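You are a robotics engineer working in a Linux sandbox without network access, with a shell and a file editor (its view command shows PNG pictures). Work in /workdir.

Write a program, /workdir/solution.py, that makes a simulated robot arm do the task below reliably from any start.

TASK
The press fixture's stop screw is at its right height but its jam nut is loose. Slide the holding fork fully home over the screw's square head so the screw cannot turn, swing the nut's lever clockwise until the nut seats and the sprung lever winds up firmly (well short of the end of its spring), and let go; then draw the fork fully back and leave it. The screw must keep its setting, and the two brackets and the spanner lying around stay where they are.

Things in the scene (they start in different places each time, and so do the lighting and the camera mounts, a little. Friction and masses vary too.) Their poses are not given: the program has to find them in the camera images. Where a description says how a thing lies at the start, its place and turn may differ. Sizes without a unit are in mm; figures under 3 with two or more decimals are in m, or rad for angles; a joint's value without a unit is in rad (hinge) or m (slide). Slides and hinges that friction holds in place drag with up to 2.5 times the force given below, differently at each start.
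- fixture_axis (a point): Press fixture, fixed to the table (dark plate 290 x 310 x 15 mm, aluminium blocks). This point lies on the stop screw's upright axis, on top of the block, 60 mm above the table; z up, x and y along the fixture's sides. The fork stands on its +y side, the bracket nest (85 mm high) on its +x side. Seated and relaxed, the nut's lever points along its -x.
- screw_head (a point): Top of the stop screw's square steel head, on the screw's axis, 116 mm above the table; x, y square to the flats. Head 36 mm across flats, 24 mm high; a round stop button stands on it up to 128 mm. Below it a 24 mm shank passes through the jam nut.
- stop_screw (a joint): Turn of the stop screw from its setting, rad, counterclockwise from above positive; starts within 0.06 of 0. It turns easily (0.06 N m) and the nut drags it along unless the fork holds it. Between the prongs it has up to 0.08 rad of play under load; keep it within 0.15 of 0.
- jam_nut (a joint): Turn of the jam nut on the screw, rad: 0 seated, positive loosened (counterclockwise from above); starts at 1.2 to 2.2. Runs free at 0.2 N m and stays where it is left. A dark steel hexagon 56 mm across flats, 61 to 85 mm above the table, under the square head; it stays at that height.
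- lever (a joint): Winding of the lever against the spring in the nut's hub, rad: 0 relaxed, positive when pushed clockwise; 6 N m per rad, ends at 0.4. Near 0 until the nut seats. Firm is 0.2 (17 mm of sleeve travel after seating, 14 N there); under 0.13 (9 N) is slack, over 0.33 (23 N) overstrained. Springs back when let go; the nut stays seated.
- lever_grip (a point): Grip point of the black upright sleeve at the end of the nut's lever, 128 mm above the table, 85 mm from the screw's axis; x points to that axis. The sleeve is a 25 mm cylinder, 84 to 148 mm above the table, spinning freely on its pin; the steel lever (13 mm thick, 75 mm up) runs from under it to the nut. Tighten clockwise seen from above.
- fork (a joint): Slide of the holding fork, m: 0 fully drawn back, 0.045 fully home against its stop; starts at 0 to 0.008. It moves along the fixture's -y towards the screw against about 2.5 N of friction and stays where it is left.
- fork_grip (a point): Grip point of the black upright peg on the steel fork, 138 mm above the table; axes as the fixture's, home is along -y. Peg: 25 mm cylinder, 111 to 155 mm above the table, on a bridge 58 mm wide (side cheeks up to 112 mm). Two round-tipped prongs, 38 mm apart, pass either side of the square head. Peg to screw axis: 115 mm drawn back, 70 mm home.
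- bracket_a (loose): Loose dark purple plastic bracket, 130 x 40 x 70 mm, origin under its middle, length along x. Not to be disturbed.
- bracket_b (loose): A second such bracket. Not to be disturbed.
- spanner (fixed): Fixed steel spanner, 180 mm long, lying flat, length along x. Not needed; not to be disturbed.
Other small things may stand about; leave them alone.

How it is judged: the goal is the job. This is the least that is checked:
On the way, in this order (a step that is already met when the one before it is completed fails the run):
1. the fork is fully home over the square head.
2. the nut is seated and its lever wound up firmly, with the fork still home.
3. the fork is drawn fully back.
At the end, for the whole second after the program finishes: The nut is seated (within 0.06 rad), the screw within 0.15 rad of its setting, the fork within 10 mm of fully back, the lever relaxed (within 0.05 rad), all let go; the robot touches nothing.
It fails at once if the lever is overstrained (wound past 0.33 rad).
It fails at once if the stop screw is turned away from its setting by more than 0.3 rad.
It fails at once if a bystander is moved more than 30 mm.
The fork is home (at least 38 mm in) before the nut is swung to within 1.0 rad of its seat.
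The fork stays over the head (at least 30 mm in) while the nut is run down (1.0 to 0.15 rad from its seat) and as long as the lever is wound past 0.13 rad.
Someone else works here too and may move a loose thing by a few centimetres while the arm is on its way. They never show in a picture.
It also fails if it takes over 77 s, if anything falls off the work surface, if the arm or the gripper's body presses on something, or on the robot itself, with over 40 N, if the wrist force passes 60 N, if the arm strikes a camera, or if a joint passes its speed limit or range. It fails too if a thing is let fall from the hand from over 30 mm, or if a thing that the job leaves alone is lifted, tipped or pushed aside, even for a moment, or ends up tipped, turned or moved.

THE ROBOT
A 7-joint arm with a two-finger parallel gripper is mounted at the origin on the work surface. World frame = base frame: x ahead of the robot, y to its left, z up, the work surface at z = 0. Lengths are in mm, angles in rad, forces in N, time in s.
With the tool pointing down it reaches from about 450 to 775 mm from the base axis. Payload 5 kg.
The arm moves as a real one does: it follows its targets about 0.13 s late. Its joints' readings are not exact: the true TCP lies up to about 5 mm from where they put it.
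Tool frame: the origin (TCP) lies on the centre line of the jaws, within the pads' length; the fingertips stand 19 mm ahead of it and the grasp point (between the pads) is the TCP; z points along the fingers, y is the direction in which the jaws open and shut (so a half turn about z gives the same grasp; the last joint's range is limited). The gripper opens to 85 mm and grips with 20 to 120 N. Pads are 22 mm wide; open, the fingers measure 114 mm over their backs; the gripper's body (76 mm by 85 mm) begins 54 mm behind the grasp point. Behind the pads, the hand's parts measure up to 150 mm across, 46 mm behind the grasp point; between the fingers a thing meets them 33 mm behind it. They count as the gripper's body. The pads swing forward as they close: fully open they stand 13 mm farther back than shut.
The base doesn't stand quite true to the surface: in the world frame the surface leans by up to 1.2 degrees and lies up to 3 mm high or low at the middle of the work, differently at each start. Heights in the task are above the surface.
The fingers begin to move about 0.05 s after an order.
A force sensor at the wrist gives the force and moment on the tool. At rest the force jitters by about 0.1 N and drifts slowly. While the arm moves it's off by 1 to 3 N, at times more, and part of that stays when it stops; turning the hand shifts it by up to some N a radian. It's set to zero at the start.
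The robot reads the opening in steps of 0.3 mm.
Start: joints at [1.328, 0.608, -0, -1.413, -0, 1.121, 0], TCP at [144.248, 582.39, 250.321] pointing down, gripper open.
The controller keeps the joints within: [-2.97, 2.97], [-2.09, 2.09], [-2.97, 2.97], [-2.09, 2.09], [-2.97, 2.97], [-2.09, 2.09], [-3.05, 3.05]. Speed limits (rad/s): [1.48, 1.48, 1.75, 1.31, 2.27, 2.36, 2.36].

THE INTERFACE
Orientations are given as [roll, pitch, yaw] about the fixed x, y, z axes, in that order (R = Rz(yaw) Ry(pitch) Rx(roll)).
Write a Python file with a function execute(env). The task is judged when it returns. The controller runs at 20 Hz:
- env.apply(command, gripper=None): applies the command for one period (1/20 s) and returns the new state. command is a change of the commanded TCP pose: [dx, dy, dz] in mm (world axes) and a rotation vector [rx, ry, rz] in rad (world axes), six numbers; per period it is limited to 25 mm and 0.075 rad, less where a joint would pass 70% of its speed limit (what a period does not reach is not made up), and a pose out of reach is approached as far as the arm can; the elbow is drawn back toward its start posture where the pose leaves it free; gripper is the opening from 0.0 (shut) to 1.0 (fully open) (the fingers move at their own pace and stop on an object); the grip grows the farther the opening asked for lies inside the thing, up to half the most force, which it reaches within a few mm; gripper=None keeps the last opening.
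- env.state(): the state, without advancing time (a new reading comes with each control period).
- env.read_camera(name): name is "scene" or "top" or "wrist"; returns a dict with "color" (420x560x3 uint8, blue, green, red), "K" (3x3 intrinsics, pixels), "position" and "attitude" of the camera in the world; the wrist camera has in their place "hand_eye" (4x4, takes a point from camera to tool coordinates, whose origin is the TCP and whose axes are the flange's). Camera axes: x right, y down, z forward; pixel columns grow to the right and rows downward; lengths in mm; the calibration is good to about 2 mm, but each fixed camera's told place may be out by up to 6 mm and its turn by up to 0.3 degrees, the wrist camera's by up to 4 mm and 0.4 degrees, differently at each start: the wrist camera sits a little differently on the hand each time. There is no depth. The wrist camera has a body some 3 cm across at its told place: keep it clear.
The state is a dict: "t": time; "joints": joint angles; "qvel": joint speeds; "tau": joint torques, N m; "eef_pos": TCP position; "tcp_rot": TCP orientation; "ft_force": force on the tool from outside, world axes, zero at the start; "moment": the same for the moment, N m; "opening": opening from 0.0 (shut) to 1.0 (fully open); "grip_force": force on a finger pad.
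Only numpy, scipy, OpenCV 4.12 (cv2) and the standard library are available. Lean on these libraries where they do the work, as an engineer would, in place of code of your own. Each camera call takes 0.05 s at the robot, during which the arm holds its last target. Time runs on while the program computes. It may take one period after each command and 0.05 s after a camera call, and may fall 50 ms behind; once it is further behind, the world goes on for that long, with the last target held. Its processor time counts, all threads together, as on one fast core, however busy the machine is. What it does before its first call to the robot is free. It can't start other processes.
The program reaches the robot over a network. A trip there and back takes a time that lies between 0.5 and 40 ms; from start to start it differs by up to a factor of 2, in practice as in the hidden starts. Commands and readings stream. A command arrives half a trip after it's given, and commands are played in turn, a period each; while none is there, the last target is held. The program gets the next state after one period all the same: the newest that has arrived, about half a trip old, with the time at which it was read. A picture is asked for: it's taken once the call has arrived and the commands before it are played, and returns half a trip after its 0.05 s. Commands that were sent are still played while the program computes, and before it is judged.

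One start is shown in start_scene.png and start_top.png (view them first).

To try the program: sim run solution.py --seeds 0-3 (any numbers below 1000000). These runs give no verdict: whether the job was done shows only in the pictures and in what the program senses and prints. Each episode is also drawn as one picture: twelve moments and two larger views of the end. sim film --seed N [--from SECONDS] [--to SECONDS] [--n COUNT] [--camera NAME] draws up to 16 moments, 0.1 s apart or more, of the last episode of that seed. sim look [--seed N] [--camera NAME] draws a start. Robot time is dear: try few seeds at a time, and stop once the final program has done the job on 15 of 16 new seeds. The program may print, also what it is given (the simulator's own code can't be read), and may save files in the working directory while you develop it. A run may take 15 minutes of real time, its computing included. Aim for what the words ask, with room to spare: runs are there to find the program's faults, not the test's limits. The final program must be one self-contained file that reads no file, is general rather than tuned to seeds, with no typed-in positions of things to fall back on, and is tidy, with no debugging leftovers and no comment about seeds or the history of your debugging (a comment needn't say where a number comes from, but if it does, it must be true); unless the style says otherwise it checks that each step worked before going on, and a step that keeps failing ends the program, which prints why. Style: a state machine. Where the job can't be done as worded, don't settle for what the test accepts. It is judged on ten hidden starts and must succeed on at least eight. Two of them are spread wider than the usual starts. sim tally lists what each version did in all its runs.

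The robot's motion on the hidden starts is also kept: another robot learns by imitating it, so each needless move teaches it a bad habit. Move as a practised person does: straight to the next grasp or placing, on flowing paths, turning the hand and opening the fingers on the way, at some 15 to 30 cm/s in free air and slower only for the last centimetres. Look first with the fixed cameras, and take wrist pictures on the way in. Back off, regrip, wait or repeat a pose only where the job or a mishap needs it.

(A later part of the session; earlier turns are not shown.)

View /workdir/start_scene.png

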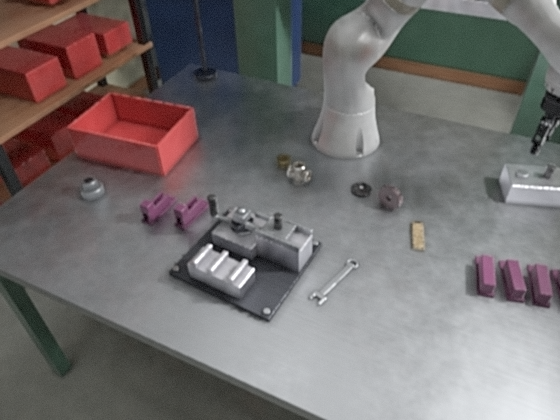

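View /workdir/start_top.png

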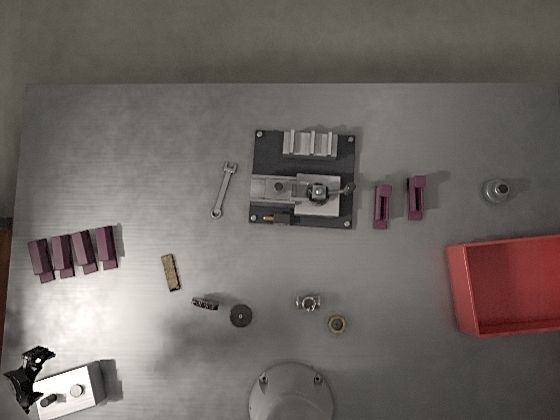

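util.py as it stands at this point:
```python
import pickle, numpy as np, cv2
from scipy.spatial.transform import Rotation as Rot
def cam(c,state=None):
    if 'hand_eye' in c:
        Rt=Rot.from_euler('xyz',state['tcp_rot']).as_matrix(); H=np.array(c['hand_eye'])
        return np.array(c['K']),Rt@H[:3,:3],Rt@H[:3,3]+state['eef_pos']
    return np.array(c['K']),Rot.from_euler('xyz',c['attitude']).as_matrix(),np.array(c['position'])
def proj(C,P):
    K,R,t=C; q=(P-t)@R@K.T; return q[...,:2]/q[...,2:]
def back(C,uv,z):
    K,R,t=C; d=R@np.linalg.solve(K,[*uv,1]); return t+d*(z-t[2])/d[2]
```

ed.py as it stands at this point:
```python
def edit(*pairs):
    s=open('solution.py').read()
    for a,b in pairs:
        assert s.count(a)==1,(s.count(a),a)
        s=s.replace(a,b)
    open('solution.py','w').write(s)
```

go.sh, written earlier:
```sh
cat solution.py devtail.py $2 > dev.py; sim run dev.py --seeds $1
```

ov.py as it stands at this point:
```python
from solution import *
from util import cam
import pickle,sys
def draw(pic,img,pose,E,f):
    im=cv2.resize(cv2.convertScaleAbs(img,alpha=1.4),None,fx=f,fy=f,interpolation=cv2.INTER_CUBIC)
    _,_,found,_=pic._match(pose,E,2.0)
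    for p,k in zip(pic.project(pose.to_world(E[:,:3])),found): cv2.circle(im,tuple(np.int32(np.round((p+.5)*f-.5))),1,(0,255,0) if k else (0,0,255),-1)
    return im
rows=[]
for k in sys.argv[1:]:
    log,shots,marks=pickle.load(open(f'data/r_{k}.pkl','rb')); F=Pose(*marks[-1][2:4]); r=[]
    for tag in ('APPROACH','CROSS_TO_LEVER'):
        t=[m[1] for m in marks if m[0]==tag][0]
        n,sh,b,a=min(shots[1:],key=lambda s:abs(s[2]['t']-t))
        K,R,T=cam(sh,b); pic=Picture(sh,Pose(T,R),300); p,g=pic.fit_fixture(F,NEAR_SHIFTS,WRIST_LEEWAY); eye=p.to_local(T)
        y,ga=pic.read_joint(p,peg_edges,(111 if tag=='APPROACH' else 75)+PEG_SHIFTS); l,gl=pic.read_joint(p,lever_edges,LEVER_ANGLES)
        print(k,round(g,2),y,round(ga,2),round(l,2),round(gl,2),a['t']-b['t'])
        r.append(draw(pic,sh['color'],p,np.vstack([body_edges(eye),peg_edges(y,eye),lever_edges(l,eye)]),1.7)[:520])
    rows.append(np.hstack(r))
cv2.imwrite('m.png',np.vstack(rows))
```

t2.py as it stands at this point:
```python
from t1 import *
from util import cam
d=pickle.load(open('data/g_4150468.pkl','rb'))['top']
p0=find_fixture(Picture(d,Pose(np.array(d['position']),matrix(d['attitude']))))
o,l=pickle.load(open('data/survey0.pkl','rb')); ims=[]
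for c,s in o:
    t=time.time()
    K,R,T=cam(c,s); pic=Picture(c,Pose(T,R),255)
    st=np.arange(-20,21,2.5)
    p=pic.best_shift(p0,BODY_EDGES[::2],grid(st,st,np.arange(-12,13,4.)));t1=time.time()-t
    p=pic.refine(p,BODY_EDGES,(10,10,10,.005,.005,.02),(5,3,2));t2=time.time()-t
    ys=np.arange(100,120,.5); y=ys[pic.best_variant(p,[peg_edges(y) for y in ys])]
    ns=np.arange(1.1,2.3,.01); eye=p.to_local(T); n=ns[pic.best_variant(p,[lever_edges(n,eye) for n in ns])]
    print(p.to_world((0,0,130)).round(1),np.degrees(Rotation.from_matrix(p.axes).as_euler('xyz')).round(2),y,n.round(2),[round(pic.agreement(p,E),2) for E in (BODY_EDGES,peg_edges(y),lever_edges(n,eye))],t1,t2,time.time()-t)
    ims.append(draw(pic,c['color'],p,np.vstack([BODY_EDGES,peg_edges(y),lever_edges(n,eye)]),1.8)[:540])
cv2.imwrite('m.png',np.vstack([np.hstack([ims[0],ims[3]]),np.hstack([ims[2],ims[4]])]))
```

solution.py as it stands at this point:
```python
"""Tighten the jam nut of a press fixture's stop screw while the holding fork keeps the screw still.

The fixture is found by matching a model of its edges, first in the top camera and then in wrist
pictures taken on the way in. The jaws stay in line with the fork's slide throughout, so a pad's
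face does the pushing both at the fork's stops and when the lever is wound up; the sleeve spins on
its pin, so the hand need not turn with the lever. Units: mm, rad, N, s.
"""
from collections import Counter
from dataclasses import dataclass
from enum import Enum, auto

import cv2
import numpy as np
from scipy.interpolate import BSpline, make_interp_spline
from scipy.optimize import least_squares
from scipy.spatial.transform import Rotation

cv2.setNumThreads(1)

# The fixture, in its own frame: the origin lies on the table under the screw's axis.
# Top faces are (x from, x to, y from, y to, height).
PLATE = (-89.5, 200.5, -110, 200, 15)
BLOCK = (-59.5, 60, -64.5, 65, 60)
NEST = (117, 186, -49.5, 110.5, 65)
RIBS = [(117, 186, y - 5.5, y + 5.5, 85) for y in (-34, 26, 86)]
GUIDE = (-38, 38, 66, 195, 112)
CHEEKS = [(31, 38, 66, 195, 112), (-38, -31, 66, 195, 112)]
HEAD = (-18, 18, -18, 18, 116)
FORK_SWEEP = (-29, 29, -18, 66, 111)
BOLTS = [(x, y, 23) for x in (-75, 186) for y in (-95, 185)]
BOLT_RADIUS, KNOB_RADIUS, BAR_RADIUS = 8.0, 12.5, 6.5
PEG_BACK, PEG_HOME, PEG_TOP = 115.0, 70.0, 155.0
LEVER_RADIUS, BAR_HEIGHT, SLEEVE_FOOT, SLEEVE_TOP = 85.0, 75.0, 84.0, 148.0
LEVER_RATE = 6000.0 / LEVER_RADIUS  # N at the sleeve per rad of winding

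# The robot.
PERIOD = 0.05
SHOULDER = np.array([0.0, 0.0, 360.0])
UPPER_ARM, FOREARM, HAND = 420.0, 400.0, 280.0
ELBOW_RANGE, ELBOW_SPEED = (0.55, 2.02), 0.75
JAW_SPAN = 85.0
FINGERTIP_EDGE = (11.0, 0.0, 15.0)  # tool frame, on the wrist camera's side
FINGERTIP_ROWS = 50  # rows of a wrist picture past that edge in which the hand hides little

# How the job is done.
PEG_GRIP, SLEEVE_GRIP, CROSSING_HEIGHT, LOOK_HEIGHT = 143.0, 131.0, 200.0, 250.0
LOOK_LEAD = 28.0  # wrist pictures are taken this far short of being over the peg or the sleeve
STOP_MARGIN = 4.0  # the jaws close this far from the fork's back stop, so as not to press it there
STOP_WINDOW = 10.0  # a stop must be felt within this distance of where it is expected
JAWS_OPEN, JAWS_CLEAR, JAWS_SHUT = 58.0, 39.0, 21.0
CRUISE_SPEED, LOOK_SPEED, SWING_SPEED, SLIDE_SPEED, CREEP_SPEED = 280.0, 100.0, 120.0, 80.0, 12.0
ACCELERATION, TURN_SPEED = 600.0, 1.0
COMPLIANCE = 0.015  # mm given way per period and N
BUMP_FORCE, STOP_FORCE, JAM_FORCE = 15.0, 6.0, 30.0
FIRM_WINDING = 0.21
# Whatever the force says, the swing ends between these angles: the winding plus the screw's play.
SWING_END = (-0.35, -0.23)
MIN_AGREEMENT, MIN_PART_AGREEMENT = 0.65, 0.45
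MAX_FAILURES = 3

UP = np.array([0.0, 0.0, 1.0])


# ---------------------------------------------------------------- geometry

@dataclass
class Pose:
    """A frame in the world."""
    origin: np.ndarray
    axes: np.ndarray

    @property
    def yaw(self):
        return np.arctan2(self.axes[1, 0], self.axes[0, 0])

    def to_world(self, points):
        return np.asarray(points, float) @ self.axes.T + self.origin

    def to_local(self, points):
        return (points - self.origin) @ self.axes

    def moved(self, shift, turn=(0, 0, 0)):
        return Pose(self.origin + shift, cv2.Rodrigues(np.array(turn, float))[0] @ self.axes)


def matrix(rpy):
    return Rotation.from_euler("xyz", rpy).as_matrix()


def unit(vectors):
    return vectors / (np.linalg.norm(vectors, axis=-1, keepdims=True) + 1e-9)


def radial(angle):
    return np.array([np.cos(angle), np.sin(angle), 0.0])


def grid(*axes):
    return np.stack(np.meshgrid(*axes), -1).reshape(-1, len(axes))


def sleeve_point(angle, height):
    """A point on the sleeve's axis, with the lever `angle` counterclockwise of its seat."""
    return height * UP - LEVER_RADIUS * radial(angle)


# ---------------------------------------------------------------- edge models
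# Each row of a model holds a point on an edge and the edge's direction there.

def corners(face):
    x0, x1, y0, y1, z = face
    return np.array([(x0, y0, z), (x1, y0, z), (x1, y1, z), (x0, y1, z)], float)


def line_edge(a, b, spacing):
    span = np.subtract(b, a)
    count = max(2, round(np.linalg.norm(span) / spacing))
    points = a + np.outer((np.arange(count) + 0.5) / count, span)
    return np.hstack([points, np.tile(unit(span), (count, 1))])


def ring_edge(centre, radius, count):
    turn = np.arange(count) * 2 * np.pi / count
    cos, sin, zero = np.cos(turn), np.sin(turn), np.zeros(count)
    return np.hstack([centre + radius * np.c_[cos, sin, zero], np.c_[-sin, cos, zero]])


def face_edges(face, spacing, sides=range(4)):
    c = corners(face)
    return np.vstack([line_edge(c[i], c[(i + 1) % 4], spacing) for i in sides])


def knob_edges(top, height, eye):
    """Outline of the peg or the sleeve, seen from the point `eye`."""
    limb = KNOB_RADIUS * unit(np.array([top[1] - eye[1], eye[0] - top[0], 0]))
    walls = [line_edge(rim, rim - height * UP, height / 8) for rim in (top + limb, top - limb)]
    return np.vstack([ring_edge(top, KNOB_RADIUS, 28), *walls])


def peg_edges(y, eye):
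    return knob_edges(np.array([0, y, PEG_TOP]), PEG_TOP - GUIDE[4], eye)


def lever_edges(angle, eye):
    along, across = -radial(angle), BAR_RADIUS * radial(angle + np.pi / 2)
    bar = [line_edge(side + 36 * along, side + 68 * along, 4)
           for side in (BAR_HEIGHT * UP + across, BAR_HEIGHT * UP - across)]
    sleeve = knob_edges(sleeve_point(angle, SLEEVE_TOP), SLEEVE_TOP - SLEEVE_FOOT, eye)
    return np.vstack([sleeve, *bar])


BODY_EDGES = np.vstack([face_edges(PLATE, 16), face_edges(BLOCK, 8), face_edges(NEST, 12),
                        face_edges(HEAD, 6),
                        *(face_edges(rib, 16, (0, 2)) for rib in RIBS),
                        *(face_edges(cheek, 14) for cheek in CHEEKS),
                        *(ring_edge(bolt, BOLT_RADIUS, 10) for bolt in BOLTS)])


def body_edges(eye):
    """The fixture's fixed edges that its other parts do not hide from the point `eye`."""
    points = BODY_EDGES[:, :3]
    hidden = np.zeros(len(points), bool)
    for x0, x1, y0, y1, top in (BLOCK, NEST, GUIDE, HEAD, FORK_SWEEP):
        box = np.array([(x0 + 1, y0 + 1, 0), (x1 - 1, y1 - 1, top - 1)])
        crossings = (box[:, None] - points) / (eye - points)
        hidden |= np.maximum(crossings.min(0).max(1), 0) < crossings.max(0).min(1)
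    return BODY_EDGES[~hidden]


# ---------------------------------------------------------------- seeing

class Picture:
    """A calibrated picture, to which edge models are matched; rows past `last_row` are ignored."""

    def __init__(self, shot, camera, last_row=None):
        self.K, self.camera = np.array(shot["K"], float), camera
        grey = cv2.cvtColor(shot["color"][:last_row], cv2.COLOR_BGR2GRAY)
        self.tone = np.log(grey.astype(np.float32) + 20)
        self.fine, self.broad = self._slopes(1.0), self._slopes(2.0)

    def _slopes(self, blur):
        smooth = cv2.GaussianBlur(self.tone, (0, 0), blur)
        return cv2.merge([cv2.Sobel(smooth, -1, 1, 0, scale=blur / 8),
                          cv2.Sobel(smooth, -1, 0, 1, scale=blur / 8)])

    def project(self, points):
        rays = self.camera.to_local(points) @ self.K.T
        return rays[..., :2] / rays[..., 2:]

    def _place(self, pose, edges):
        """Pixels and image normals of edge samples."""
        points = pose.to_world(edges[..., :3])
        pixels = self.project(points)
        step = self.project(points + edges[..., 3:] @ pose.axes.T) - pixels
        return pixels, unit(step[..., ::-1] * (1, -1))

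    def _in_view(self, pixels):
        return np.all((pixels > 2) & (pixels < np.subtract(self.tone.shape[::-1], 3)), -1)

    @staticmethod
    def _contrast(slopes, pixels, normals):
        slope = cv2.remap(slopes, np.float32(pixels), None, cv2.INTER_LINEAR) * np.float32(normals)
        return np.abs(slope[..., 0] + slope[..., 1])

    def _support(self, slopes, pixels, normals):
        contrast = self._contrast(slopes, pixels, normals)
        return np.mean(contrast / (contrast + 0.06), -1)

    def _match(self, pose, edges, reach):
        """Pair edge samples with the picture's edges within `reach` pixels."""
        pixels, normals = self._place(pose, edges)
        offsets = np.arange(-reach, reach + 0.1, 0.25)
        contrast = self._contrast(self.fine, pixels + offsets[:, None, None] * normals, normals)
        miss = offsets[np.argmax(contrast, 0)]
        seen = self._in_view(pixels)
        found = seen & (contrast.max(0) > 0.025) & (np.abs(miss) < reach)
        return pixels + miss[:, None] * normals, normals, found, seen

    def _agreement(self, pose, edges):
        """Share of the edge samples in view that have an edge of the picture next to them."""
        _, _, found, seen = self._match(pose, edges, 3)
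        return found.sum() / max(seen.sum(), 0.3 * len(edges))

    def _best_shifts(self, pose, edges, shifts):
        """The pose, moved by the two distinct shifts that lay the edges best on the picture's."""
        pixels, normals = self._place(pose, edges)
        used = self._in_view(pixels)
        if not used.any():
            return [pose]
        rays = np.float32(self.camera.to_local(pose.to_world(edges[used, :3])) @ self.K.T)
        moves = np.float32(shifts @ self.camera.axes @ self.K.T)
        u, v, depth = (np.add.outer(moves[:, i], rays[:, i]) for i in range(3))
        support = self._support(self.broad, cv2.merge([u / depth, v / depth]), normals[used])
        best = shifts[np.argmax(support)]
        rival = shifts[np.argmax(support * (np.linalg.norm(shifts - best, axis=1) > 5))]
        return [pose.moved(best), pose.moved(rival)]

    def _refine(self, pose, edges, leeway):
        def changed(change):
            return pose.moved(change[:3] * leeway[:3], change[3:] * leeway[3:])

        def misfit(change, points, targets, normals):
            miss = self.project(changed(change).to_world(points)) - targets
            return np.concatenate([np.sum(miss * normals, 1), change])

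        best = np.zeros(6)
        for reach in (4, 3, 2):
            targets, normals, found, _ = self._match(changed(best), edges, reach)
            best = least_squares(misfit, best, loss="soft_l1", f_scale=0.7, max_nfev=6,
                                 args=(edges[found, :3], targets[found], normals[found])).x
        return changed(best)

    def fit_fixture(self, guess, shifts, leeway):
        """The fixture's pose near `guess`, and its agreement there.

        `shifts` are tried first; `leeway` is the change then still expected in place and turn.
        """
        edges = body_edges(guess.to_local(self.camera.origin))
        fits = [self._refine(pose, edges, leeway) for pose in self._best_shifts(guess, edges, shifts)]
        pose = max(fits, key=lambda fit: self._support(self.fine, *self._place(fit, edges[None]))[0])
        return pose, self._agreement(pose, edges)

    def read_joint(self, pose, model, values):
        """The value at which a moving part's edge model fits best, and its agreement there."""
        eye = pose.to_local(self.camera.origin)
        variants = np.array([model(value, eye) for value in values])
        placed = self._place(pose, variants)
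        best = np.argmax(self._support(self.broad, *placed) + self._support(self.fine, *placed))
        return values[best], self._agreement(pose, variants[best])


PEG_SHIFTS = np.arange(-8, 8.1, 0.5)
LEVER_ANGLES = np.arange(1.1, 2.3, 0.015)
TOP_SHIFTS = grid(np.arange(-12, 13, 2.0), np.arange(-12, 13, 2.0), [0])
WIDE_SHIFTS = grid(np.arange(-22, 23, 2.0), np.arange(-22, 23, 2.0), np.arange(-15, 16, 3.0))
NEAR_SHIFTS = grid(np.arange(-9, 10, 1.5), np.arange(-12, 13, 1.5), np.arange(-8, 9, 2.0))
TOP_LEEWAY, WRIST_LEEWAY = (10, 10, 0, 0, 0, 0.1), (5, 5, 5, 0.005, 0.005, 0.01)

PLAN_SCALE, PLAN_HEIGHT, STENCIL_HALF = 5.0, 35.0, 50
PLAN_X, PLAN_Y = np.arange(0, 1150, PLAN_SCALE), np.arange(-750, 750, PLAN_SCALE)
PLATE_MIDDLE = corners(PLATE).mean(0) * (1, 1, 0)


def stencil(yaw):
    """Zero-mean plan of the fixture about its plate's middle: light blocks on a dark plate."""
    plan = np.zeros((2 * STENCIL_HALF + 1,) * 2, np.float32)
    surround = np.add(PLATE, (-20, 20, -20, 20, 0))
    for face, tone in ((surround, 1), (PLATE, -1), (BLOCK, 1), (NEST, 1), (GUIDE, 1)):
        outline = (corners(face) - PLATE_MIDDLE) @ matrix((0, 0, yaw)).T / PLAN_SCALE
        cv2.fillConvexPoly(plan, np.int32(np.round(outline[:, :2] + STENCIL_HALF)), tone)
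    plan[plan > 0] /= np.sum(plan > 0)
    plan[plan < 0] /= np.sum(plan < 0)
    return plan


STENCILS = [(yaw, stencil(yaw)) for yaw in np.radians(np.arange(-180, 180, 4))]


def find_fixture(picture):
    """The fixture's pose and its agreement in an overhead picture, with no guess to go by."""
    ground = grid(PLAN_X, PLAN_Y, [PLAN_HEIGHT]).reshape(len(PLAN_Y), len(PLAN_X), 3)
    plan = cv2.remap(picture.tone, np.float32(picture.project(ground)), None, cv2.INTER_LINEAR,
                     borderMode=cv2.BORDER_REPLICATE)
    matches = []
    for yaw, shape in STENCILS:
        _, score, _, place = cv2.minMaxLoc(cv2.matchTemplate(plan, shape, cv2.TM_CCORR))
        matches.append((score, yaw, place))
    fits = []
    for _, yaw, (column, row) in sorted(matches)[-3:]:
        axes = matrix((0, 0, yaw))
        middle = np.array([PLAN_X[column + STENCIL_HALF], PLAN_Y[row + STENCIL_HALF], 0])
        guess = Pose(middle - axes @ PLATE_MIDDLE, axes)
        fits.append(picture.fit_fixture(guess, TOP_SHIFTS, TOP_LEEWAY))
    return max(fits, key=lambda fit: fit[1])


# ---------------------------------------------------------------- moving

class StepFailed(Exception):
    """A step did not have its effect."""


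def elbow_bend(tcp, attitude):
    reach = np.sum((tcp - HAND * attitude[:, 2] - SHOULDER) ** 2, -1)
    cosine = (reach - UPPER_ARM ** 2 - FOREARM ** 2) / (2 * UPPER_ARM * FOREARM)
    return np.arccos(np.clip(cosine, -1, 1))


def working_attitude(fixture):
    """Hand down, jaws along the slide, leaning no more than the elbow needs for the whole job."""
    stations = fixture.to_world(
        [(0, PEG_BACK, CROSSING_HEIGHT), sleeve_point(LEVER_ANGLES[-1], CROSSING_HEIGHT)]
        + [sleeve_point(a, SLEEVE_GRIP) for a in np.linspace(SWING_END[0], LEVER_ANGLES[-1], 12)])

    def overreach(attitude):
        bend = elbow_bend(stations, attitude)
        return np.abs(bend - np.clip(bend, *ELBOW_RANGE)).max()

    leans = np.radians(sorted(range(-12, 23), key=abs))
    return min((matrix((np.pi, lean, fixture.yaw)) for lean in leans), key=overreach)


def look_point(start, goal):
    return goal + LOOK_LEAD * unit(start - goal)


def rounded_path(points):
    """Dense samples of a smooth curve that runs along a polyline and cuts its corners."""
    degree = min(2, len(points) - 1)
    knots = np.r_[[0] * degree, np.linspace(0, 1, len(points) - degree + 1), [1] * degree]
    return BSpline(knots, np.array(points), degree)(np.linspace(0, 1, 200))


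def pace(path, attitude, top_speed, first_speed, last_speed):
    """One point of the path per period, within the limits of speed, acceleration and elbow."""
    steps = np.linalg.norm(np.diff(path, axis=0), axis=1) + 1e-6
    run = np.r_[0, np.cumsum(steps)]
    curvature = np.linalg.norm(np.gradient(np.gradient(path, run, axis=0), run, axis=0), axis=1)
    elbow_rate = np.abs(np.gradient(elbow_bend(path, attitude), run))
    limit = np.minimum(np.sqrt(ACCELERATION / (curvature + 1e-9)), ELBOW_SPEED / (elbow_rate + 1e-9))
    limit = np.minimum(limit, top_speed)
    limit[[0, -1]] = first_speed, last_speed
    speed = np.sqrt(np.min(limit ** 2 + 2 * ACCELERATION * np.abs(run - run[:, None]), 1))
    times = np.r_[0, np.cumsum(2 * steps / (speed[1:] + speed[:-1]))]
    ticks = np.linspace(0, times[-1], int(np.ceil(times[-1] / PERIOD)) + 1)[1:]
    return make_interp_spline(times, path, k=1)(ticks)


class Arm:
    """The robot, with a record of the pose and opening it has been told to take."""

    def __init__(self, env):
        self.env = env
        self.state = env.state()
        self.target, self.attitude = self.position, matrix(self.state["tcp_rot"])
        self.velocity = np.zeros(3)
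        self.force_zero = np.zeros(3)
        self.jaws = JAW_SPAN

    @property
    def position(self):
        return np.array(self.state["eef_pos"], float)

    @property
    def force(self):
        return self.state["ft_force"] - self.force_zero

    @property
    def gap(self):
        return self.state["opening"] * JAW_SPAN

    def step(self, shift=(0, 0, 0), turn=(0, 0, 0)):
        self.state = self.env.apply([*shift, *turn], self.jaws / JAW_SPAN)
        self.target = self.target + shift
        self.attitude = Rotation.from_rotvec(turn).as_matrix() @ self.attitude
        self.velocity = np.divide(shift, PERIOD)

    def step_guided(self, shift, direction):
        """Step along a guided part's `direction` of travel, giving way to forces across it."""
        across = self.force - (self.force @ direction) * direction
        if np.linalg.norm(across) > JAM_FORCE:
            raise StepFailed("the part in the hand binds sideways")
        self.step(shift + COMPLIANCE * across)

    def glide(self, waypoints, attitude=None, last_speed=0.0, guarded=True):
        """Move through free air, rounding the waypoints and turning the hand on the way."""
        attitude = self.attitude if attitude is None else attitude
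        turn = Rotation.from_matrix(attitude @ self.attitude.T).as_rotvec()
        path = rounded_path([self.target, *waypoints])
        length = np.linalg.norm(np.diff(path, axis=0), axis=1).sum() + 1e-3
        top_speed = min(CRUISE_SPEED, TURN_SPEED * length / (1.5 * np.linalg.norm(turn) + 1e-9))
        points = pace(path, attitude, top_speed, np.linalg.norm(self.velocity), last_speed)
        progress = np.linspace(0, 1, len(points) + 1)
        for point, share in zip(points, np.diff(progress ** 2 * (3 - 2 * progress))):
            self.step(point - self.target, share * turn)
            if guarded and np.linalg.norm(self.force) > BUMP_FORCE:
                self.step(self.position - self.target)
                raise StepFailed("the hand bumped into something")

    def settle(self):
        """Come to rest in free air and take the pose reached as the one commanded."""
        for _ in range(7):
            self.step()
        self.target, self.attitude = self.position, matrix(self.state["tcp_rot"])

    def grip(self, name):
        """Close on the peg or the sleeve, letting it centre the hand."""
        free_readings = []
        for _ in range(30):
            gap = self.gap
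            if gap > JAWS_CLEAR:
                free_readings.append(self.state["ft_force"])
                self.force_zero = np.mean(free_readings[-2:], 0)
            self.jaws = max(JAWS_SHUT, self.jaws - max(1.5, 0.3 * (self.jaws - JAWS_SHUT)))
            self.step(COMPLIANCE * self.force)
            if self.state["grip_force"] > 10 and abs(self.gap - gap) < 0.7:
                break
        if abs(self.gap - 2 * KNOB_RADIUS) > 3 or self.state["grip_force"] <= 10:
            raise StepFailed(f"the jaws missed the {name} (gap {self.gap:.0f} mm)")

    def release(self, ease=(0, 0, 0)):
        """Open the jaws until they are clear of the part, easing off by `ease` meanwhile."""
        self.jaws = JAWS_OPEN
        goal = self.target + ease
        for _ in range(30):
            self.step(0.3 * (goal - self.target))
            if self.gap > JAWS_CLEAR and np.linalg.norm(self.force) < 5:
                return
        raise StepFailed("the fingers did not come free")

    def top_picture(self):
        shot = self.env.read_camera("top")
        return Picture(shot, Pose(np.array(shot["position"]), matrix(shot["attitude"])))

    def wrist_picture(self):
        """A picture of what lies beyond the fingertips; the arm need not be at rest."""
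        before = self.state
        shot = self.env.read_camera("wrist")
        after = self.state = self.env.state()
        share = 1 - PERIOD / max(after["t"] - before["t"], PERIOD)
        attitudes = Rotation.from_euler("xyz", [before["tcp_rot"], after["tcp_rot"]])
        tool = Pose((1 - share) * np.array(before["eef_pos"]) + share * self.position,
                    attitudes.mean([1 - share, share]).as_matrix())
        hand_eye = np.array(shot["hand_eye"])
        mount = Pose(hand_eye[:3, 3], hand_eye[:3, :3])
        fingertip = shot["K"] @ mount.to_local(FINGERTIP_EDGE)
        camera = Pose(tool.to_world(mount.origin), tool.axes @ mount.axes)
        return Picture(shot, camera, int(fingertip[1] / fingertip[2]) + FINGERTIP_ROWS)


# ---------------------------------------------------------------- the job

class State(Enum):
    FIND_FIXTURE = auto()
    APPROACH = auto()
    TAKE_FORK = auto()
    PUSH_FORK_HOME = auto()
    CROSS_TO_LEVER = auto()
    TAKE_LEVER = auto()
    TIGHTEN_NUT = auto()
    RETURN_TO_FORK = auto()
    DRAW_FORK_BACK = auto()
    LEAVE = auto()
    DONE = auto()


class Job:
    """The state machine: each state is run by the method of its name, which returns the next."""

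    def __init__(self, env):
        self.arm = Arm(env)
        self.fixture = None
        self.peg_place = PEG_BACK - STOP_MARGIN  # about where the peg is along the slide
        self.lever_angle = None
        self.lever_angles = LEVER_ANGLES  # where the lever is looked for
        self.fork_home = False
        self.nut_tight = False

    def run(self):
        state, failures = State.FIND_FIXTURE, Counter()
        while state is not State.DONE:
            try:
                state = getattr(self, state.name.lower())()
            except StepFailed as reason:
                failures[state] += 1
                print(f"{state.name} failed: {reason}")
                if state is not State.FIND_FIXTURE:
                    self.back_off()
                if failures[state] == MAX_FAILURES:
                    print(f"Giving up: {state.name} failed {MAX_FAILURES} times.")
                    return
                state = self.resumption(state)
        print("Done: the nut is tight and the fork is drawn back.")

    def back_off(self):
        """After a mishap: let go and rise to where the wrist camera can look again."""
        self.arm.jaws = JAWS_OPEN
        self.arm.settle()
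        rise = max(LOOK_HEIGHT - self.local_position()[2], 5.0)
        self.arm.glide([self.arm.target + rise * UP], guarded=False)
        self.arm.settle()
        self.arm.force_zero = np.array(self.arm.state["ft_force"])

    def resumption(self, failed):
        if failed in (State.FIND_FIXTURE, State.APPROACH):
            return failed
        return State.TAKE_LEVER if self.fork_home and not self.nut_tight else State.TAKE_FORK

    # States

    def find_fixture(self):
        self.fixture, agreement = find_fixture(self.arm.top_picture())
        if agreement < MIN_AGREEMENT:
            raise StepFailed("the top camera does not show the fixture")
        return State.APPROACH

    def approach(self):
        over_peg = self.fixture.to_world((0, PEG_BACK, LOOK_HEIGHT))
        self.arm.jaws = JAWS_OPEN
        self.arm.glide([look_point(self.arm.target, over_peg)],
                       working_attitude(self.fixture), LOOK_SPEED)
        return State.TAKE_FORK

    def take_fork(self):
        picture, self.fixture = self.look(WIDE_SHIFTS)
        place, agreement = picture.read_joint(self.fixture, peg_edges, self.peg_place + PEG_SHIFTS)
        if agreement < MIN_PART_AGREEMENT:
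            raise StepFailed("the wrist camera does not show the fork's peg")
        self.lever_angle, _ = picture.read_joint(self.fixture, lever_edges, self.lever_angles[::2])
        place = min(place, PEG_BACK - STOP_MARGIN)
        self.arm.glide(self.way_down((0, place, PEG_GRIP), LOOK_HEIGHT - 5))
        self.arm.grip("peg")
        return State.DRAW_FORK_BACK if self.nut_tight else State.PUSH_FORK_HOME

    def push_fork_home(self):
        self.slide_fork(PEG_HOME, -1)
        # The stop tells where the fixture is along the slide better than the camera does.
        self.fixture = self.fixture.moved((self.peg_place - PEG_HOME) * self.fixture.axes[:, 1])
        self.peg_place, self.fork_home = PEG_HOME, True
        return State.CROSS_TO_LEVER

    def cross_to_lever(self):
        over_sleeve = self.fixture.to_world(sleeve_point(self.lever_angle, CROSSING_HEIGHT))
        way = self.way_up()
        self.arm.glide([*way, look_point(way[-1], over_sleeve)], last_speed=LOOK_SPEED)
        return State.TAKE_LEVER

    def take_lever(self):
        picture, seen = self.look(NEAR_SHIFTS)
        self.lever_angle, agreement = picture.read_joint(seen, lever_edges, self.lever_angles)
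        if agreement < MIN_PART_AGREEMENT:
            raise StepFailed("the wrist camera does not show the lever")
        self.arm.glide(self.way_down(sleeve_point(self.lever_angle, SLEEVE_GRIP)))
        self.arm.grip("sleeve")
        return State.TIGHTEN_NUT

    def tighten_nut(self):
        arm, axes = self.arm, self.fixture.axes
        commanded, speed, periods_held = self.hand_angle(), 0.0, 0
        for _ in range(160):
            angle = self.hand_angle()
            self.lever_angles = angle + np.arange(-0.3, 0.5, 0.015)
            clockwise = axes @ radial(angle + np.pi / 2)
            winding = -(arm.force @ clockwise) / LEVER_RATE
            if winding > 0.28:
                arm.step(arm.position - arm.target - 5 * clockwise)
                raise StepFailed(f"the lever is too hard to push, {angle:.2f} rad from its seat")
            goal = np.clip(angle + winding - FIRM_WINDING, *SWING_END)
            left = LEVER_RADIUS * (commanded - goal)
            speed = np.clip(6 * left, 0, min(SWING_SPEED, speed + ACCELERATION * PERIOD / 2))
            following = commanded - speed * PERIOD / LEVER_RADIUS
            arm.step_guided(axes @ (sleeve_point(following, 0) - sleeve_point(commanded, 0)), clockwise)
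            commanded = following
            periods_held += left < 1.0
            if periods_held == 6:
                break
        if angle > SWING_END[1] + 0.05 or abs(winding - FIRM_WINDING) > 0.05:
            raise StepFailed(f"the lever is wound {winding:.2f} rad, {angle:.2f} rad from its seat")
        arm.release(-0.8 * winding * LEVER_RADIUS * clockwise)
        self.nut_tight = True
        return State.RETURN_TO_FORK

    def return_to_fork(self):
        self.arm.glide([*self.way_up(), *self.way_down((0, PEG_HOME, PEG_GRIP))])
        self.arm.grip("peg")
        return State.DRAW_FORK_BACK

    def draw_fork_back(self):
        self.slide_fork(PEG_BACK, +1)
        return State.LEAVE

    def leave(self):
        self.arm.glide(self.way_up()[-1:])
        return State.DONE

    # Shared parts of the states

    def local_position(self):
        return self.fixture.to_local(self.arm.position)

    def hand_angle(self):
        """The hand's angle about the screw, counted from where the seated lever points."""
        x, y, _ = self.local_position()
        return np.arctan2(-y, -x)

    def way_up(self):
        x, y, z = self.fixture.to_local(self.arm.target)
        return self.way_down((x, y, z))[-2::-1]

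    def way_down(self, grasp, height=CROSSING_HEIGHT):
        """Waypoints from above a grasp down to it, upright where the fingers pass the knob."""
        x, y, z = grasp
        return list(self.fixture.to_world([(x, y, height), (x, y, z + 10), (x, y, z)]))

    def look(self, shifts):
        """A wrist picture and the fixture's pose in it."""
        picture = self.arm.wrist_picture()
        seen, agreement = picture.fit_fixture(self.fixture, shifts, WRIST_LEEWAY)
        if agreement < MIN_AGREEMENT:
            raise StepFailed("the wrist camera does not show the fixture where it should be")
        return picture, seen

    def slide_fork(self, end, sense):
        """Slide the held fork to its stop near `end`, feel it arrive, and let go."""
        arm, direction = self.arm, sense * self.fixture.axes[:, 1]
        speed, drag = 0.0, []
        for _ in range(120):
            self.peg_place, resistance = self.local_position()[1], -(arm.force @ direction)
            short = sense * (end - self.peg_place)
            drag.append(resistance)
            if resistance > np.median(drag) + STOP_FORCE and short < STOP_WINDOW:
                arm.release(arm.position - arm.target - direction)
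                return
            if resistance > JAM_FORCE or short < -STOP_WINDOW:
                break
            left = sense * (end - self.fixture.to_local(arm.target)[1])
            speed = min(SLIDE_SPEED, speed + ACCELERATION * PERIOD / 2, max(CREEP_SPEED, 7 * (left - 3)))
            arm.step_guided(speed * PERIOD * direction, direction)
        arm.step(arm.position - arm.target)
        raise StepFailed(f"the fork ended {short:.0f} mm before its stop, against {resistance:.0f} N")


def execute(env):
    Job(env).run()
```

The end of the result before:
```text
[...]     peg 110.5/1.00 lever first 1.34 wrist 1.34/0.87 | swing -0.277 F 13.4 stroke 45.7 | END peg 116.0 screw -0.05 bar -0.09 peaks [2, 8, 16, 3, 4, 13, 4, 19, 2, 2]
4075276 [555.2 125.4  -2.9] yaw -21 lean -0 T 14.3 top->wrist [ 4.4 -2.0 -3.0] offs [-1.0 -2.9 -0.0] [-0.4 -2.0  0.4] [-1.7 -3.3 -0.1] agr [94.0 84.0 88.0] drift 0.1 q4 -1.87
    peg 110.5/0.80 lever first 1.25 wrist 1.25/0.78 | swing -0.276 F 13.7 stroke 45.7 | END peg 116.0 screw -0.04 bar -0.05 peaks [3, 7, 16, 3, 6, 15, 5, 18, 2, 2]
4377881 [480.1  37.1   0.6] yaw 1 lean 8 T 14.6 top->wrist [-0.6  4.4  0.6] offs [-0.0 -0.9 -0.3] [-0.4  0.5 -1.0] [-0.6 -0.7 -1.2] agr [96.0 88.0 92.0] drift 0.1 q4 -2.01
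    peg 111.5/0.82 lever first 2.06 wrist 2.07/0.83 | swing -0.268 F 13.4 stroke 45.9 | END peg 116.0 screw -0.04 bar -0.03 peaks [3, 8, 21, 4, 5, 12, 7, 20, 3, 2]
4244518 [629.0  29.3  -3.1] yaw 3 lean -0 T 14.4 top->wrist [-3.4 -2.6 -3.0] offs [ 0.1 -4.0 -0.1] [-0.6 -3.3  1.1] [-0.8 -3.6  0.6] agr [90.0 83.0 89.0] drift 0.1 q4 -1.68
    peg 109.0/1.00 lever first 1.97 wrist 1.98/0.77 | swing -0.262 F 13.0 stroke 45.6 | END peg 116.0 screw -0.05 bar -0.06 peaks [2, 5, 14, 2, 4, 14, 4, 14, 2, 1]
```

```bash
cd /workdir; export OMP_NUM_THREADS=1; cat > mc.py <<'E'
from solution import *
from util import cam
import pickle,sys,time
np.set_printoptions(suppress=True,precision=2,linewidth=220)
rng=np.random.default_rng(1)
for k in sys.argv[1:]:
    log,shots,marks=pickle.load(open(f'data/r_{k}.pkl','rb')); M={m[0]:m for m in marks}; F=Pose(*M['TAKE_FORK'][2:4])
    out=[]
    for i in (1,2):
        n,sh,b,a=shots[i]; K,R,T=cam(sh,b); pic=Picture(sh,Pose(T,R),300); E=[]
        ref,_=pic.fit_fixture(F,NEAR_SHIFTS,WRIST_LEEWAY); t=time.time()
        for j in range(30):
            G=Pose(F.origin,matrix((0,0,F.yaw))).moved(rng.uniform(-1,1,3)*(14,14,10),(0,0,rng.uniform(-.02,.02))) if i==1 else F.moved(rng.uniform(-1,1,3)*(3,7,3))
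            p,g=pic.fit_fixture(G,WIDE_SHIFTS if i==1 else NEAR_SHIFTS,WRIST_LEEWAY)
            v,ga=pic.read_joint(p,peg_edges,111+PEG_SHIFTS) if i==1 else pic.read_joint(p,lever_edges,LEVER_ANGLES)
            E.append((max(np.linalg.norm(p.to_world(q)-ref.to_world(q)) for q in [(0,111,140),(0,-85,130)]),g,ga,v))
        E=np.array(E); out.append(f"err med {np.median(E[:,0]):.1f} max {E[:,0].max():.1f} n>3 {(E[:,0]>3).sum()} agr {E[:,1].min():.2f} part {E[:,2].min():.2f} spread {np.ptp(E[:,3]):.2f} {(time.time()-t)/30*1e3:.0f}ms")
    offs=[]
    for tag in ('PUSH_FORK_HOME','TIGHTEN_NUT'):
        S=[s for t,_,_,s in log if t==tag]; z=log[-1][3]; f=np.array([(s['ft_force']-z['ft_force'])@F.axes for s in S]); m=np.array([(s['moment']-z['moment'])@F.axes for s in S]); i=np.argmax(abs(f[:,1])); offs.append(m[i]/f[i,1]*1e3)
    print(k,' | '.join(out),*np.round(offs))
E
python3 mc.py 3942424 4460989 4075276 4377881 4244518 4002772 4179563
rm -f looks.txt; for s in $(seq 100 147); do sim look --seed $s --camera top | awk '{print $2}' >> looks.txt; done
cat > t6.py <<'E'
from solution import *
import pickle
d=pickle.load(open('data/g_4150468.pkl','rb'))['top']; o=[]
for fn in open('looks.txt').read().split():
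    d['color']=cv2.imread(fn); best=[]
    for dz in (-25,0,25,50):
        pic=Picture(d,Pose(np.array(d['position'])+(0,0,dz),matrix(d['attitude']))); p,a=find_fixture(pic); best.append((a,dz,p,pic))
    a,dz,p,pic=max(best); print(p.origin[:2].round(),round(np.degrees(p.yaw)),round(a,2),round(np.degrees(Rotation.from_matrix(working_attitude(p)).as_euler('xyz')[1])),end=' ; ')
    im=cv2.resize(d['color'],None,fx=1.5,fy=1.5)
    for f in (PLATE,GUIDE): cv2.polylines(im,[np.int32(pic.project(p.to_world(corners(f)))*1.5+.75)],True,(0,255,0))
    o.append(cv2.getRectSubPix(im,(230,230),tuple(pic.project(p.to_world(PLATE_MIDDLE))*1.5)))
cv2.imwrite('m.png',np.vstack([np.hstack(o[i:i+8]) for i in range(0,48,8)]))
E
python3 t6.py
```

View /workdir/m.png

```text
3942424 err med 0.2 max 0.3 n>3 0 agr 0.92 part 0.80 spread 0.00 36ms | err med 0.1 max 0.3 n>3 0 agr 0.79 part 0.80 spread 0.00 28ms [192. -11. -45.] [208. -29. -39.]
4460989 err med 0.1 max 0.2 n>3 0 agr 0.93 part 1.00 spread 0.50 37ms | err med 0.1 max 1.1 n>3 0 agr 0.82 part 0.77 spread 0.00 29ms [223. -18.   1.] [178. -49.   2.]
4075276 err med 0.2 max 0.4 n>3 0 agr 0.93 part 0.80 spread 0.00 35ms | err med 0.2 max 1.2 n>3 0 agr 0.82 part 0.77 spread 0.00 29ms [265. -25.  -2.] [130. -37.   0.]
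4377881 err med 0.4 max 1.0 n>3 0 agr 0.93 part 0.77 spread 0.50 34ms | err med 0.1 max 0.2 n>3 0 agr 0.87 part 0.82 spread 0.00 29ms [195.  -4. -28.] [221. -36. -28.]
4244518 err med 0.1 max 0.2 n>3 0 agr 0.89 part 1.00 spread 0.00 37ms | err med 0.1 max 0.3 n>3 0 agr 0.82 part 0.73 spread 0.00 30ms [172. -17.  -1.] [244. -40.  -0.]
4002772 err med 0.1 max 0.2 n>3 0 agr 0.93 part 1.00 spread 0.00 36ms | err med 0.1 max 0.3 n>3 0 agr 0.86 part 0.77 spread 0.00 30ms [178. -14.  -5.] [246. -61.  -3.]
4179563 err med 0.2 max 0.6 n>3 0 agr 0.85 part 0.91 spread 0.00 39ms | err med 0.1 max 0.4 n>3 0 agr 0.84 part 0.78 spread 0.00 29ms [213. -22.  -2.] [180. -46.   3.]
[594. -27.] -40 0.89 0 ; [629.  -7.] 28 0.95 0 ; [469.  26.] -26 0.92 12 ; [474. -14.] 19 0.92 10 ; [566.  60.] -35 0.91 0 ; [620. 104.] -1 0.9 0 ; [ 575. -147.] -22 0.96 0 ; [711. -25.] 0 0.95 0 ; [ 607. -139.] 2 0.94 0 ; [504.  54.] 7 0.9 3 ; [581. -41.] 5 0.95 0 ; [550. -27.] 14 0.93 0 ; [514. -47.] -18 0.91 1 ; [ 576. -159.] 28 0.94 0 ; [ 689. -130.] -9 0.95 0 ; [593.  65.] 14 0.92 0 ; [603. -46.] 29 0.93 0 ; [509. -93.] 8 0.95 1 ; [660. -34.] -16 0.92 0 ; [532.  30.] -35 0.92 0 ; [587. -64.] 7 0.93 0 ; [537. -15.] 13 0.92 0 ; [ 652. -172.] 3 0.93 0 ; [ 519. -130.] -13 0.93 0 ; [549. -22.] -1 0.92 0 ; [ 607. -171.] -10 0.94 0 ; [659. 122.] 49 0.94 0 ; [556. -20.] 10 0.95 0 ; [ 567. -144.] -12 0.94 0 ; [579. -25.] 20 0.91 0 ; [ 547. -112.] 12 0.94 0 ; [501. -28.] -1 0.95 4 ; [560. -66.] 26 0.93 0 ; [ 666. -111.] -7 0.95 0 ; [535. -39.] -3 0.93 0 ; [ 532. -153.] 20 0.92 0 ; [ 590. -197.] 1 0.93 0 ; [562. -24.] -9 0.95 0 ; [477. 110.] 51 0.94 7 ; [636. -95.] -5 0.95 0 ; [598.  84.] -22 0.93 0 ; [471.  48.] 10 0.95 10 ; [650. -57.] 40 0.91 0 ; [573.  87.] 5 0.9 0 ; [627. -85.] -14 0.93 0 ; [ 612. -196.] -4 0.92 0 ; [ 588. -177.] 1 0.91 0 ; [ 579. -107.] 11 0.93 0 ;
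```

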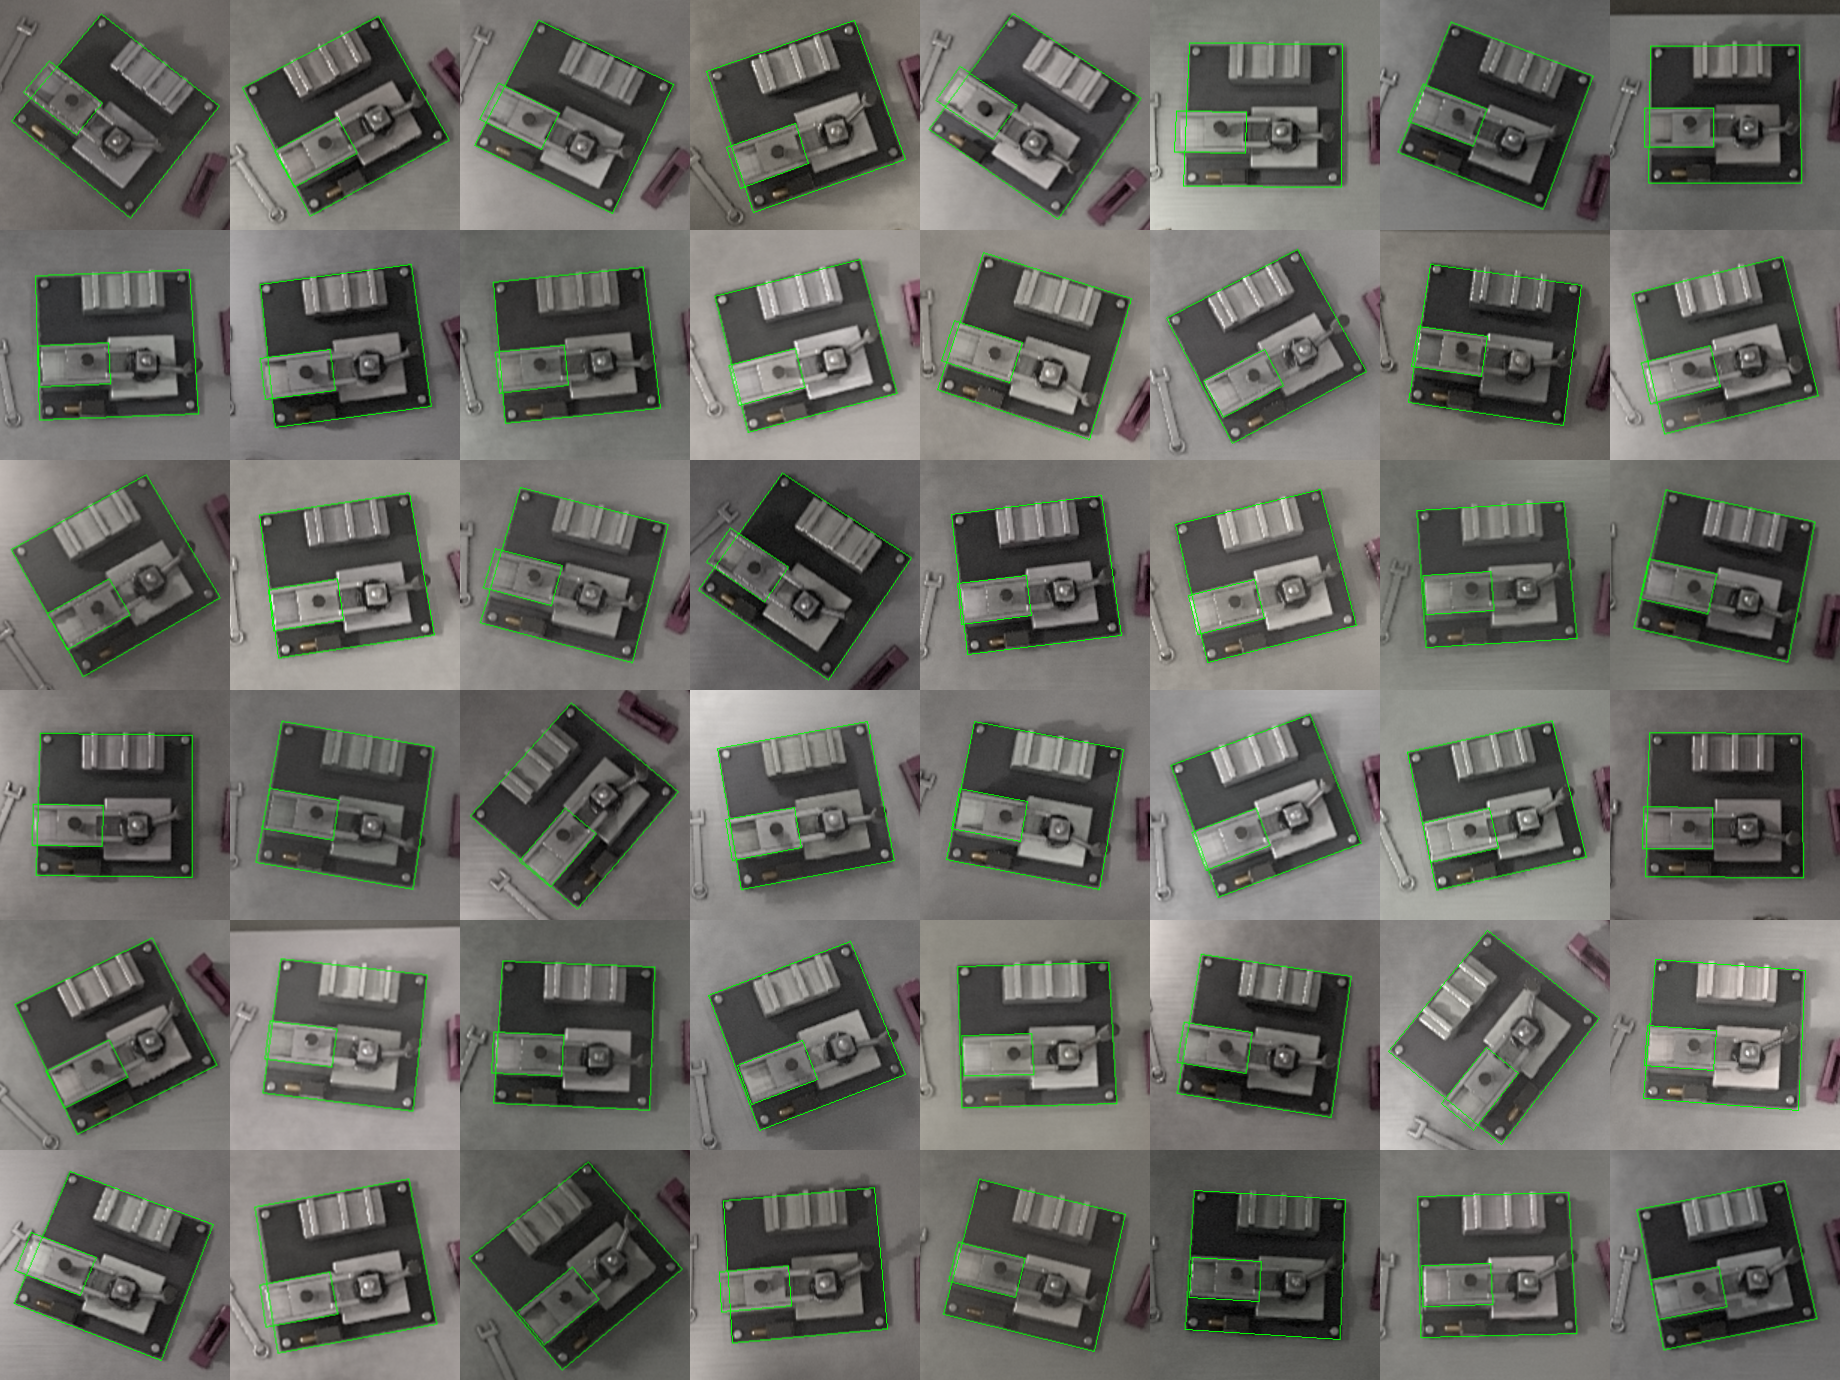

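```bash
cd /workdir; export OMP_NUM_THREADS=1; python3 ov.py 3942424 4460989 4075276 4377881 4244518 4179563 4150468 | sed -n '1~2p'; python3 - <<'E'
from ed import edit
edit(
("place = min(place, PEG_BACK - STOP_MARGIN)","place = np.clip(place, PEG_HOME + STOP_MARGIN, PEG_BACK - STOP_MARGIN)"),
("# the jaws close this far from the fork's back stop, so as not to press it there","# a grip aimed by sight keeps this far from the fork's stops"),
('''        self.lever_angle, _ = picture.read_joint(self.fixture, lever_edges, self.lever_angles[::2])
''','''        angle, agreement = picture.read_joint(self.fixture, lever_edges, self.lever_angles[::2])
        self.lever_angle = angle if agreement > MIN_AGREEMENT else self.lever_angles.mean()
'''),
)
E
cat > sab.py <<'E'
def sabotage(job):
    wd=job.way_down; n=Counter()
    def way_down(g,*a):
        tag=job.arm.env.tag; n[tag]+=1; g=np.array(g,float)
        if n[tag]==1 and tag=='TAKE_FORK': g[0]-=32; g[2]+=4
        if n[tag]==1 and tag=='TAKE_LEVER': g[0]+=32
        return wd(g,*a)
    job.way_down=way_down
    sg=job.arm.step_guided
    def step_guided(*a):
        tag=job.arm.env.tag; n['g'+tag]+=1
        if (tag,n['g'+tag]) in (('TIGHTEN_NUT',24),('DRAW_FORK_BACK',7)): raise StepFailed('injected')
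        return sg(*a)
    job.arm.step_guided=step_guided
E
sh go.sh 102 sab.py
python3 - <<'E'
import pickle,numpy as np,cv2
rows=[]
for k in ('3942424','4460989'):
    log,shots,marks=pickle.load(open(f'data/r_{k}.pkl','rb'))
    t=np.array([l[3]['t'] for l in log]);P=np.array([l[3]['eef_pos'] for l in log]); v=np.linalg.norm(np.gradient(P,t,axis=0),axis=1)
    print([(a,round(b,3)) for a,b in zip(t.tolist(),np.diff(t).tolist()) if b>.06])
    im=np.full((380,1550,3),255,np.uint8)
    for y in (0,100,200,300): cv2.line(im,(0,360-y),(1550,360-y),(200,200,200))
    for m in marks: cv2.line(im,(int(m[1]*100),0),(int(m[1]*100),380),(200,200,200))
    for y,c in ((v,(255,0,0)),(P[:,2],(0,150,0)),([np.linalg.norm(l[3]['ft_force'])*10 for l in log],(0,0,255)),([l[3]['opening']*85 for l in log],(0,0,0))):
        cv2.polylines(im,[np.int32(np.c_[t*100,360-np.array(y)])],False,c,1,cv2.LINE_AA)
    rows.append(im)
cv2.imwrite('m.png',np.vstack(rows))
E
```

View /workdir/m.png

```text
3942424 0.95 114.5 0.84 1.38 0.78 0.050000000000000266
4460989 0.93 110.5 1.0 1.34 0.86 0.04999999999999982
4075276 0.94 110.5 0.8 1.23 0.87 0.05840000000000023
4377881 0.96 111.5 0.82 2.07 0.91 0.050000000000000266
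4244518 0.9 109.0 1.0 1.97 0.88 0.04999999999999982
4179563 0.87 110.0 0.98 1.52 0.39 0.050000000000000266
4150468 0.95 111.0 0.95 2.06 0.72 0.04999999999999982
seed 102: ran (31.47 s, 0.26 s of it while the program computed)
  peaks (forces smoothed over 0.04 s; joint_speed as a share of its limit): {'wrist_N': 19.95, 'joint_speed': 0.52}
  printed:
    TAKE_FORK failed: the jaws missed the peg (gap 21 mm)
    TAKE_LEVER failed: the jaws missed the sleeve (gap 21 mm)
    TIGHTEN_NUT failed: injected
    DRAW_FORK_BACK failed: injected
    Done: the nut is tight and the fork is drawn back.
    id 4060458
seed 102 drawn, picture: /workdir/pics/film_30_102.png
1 run
[(3.025, 0.183), (6.7083, 0.108)]
[(2.6833, 0.175), (6.3583, 0.108)]
```

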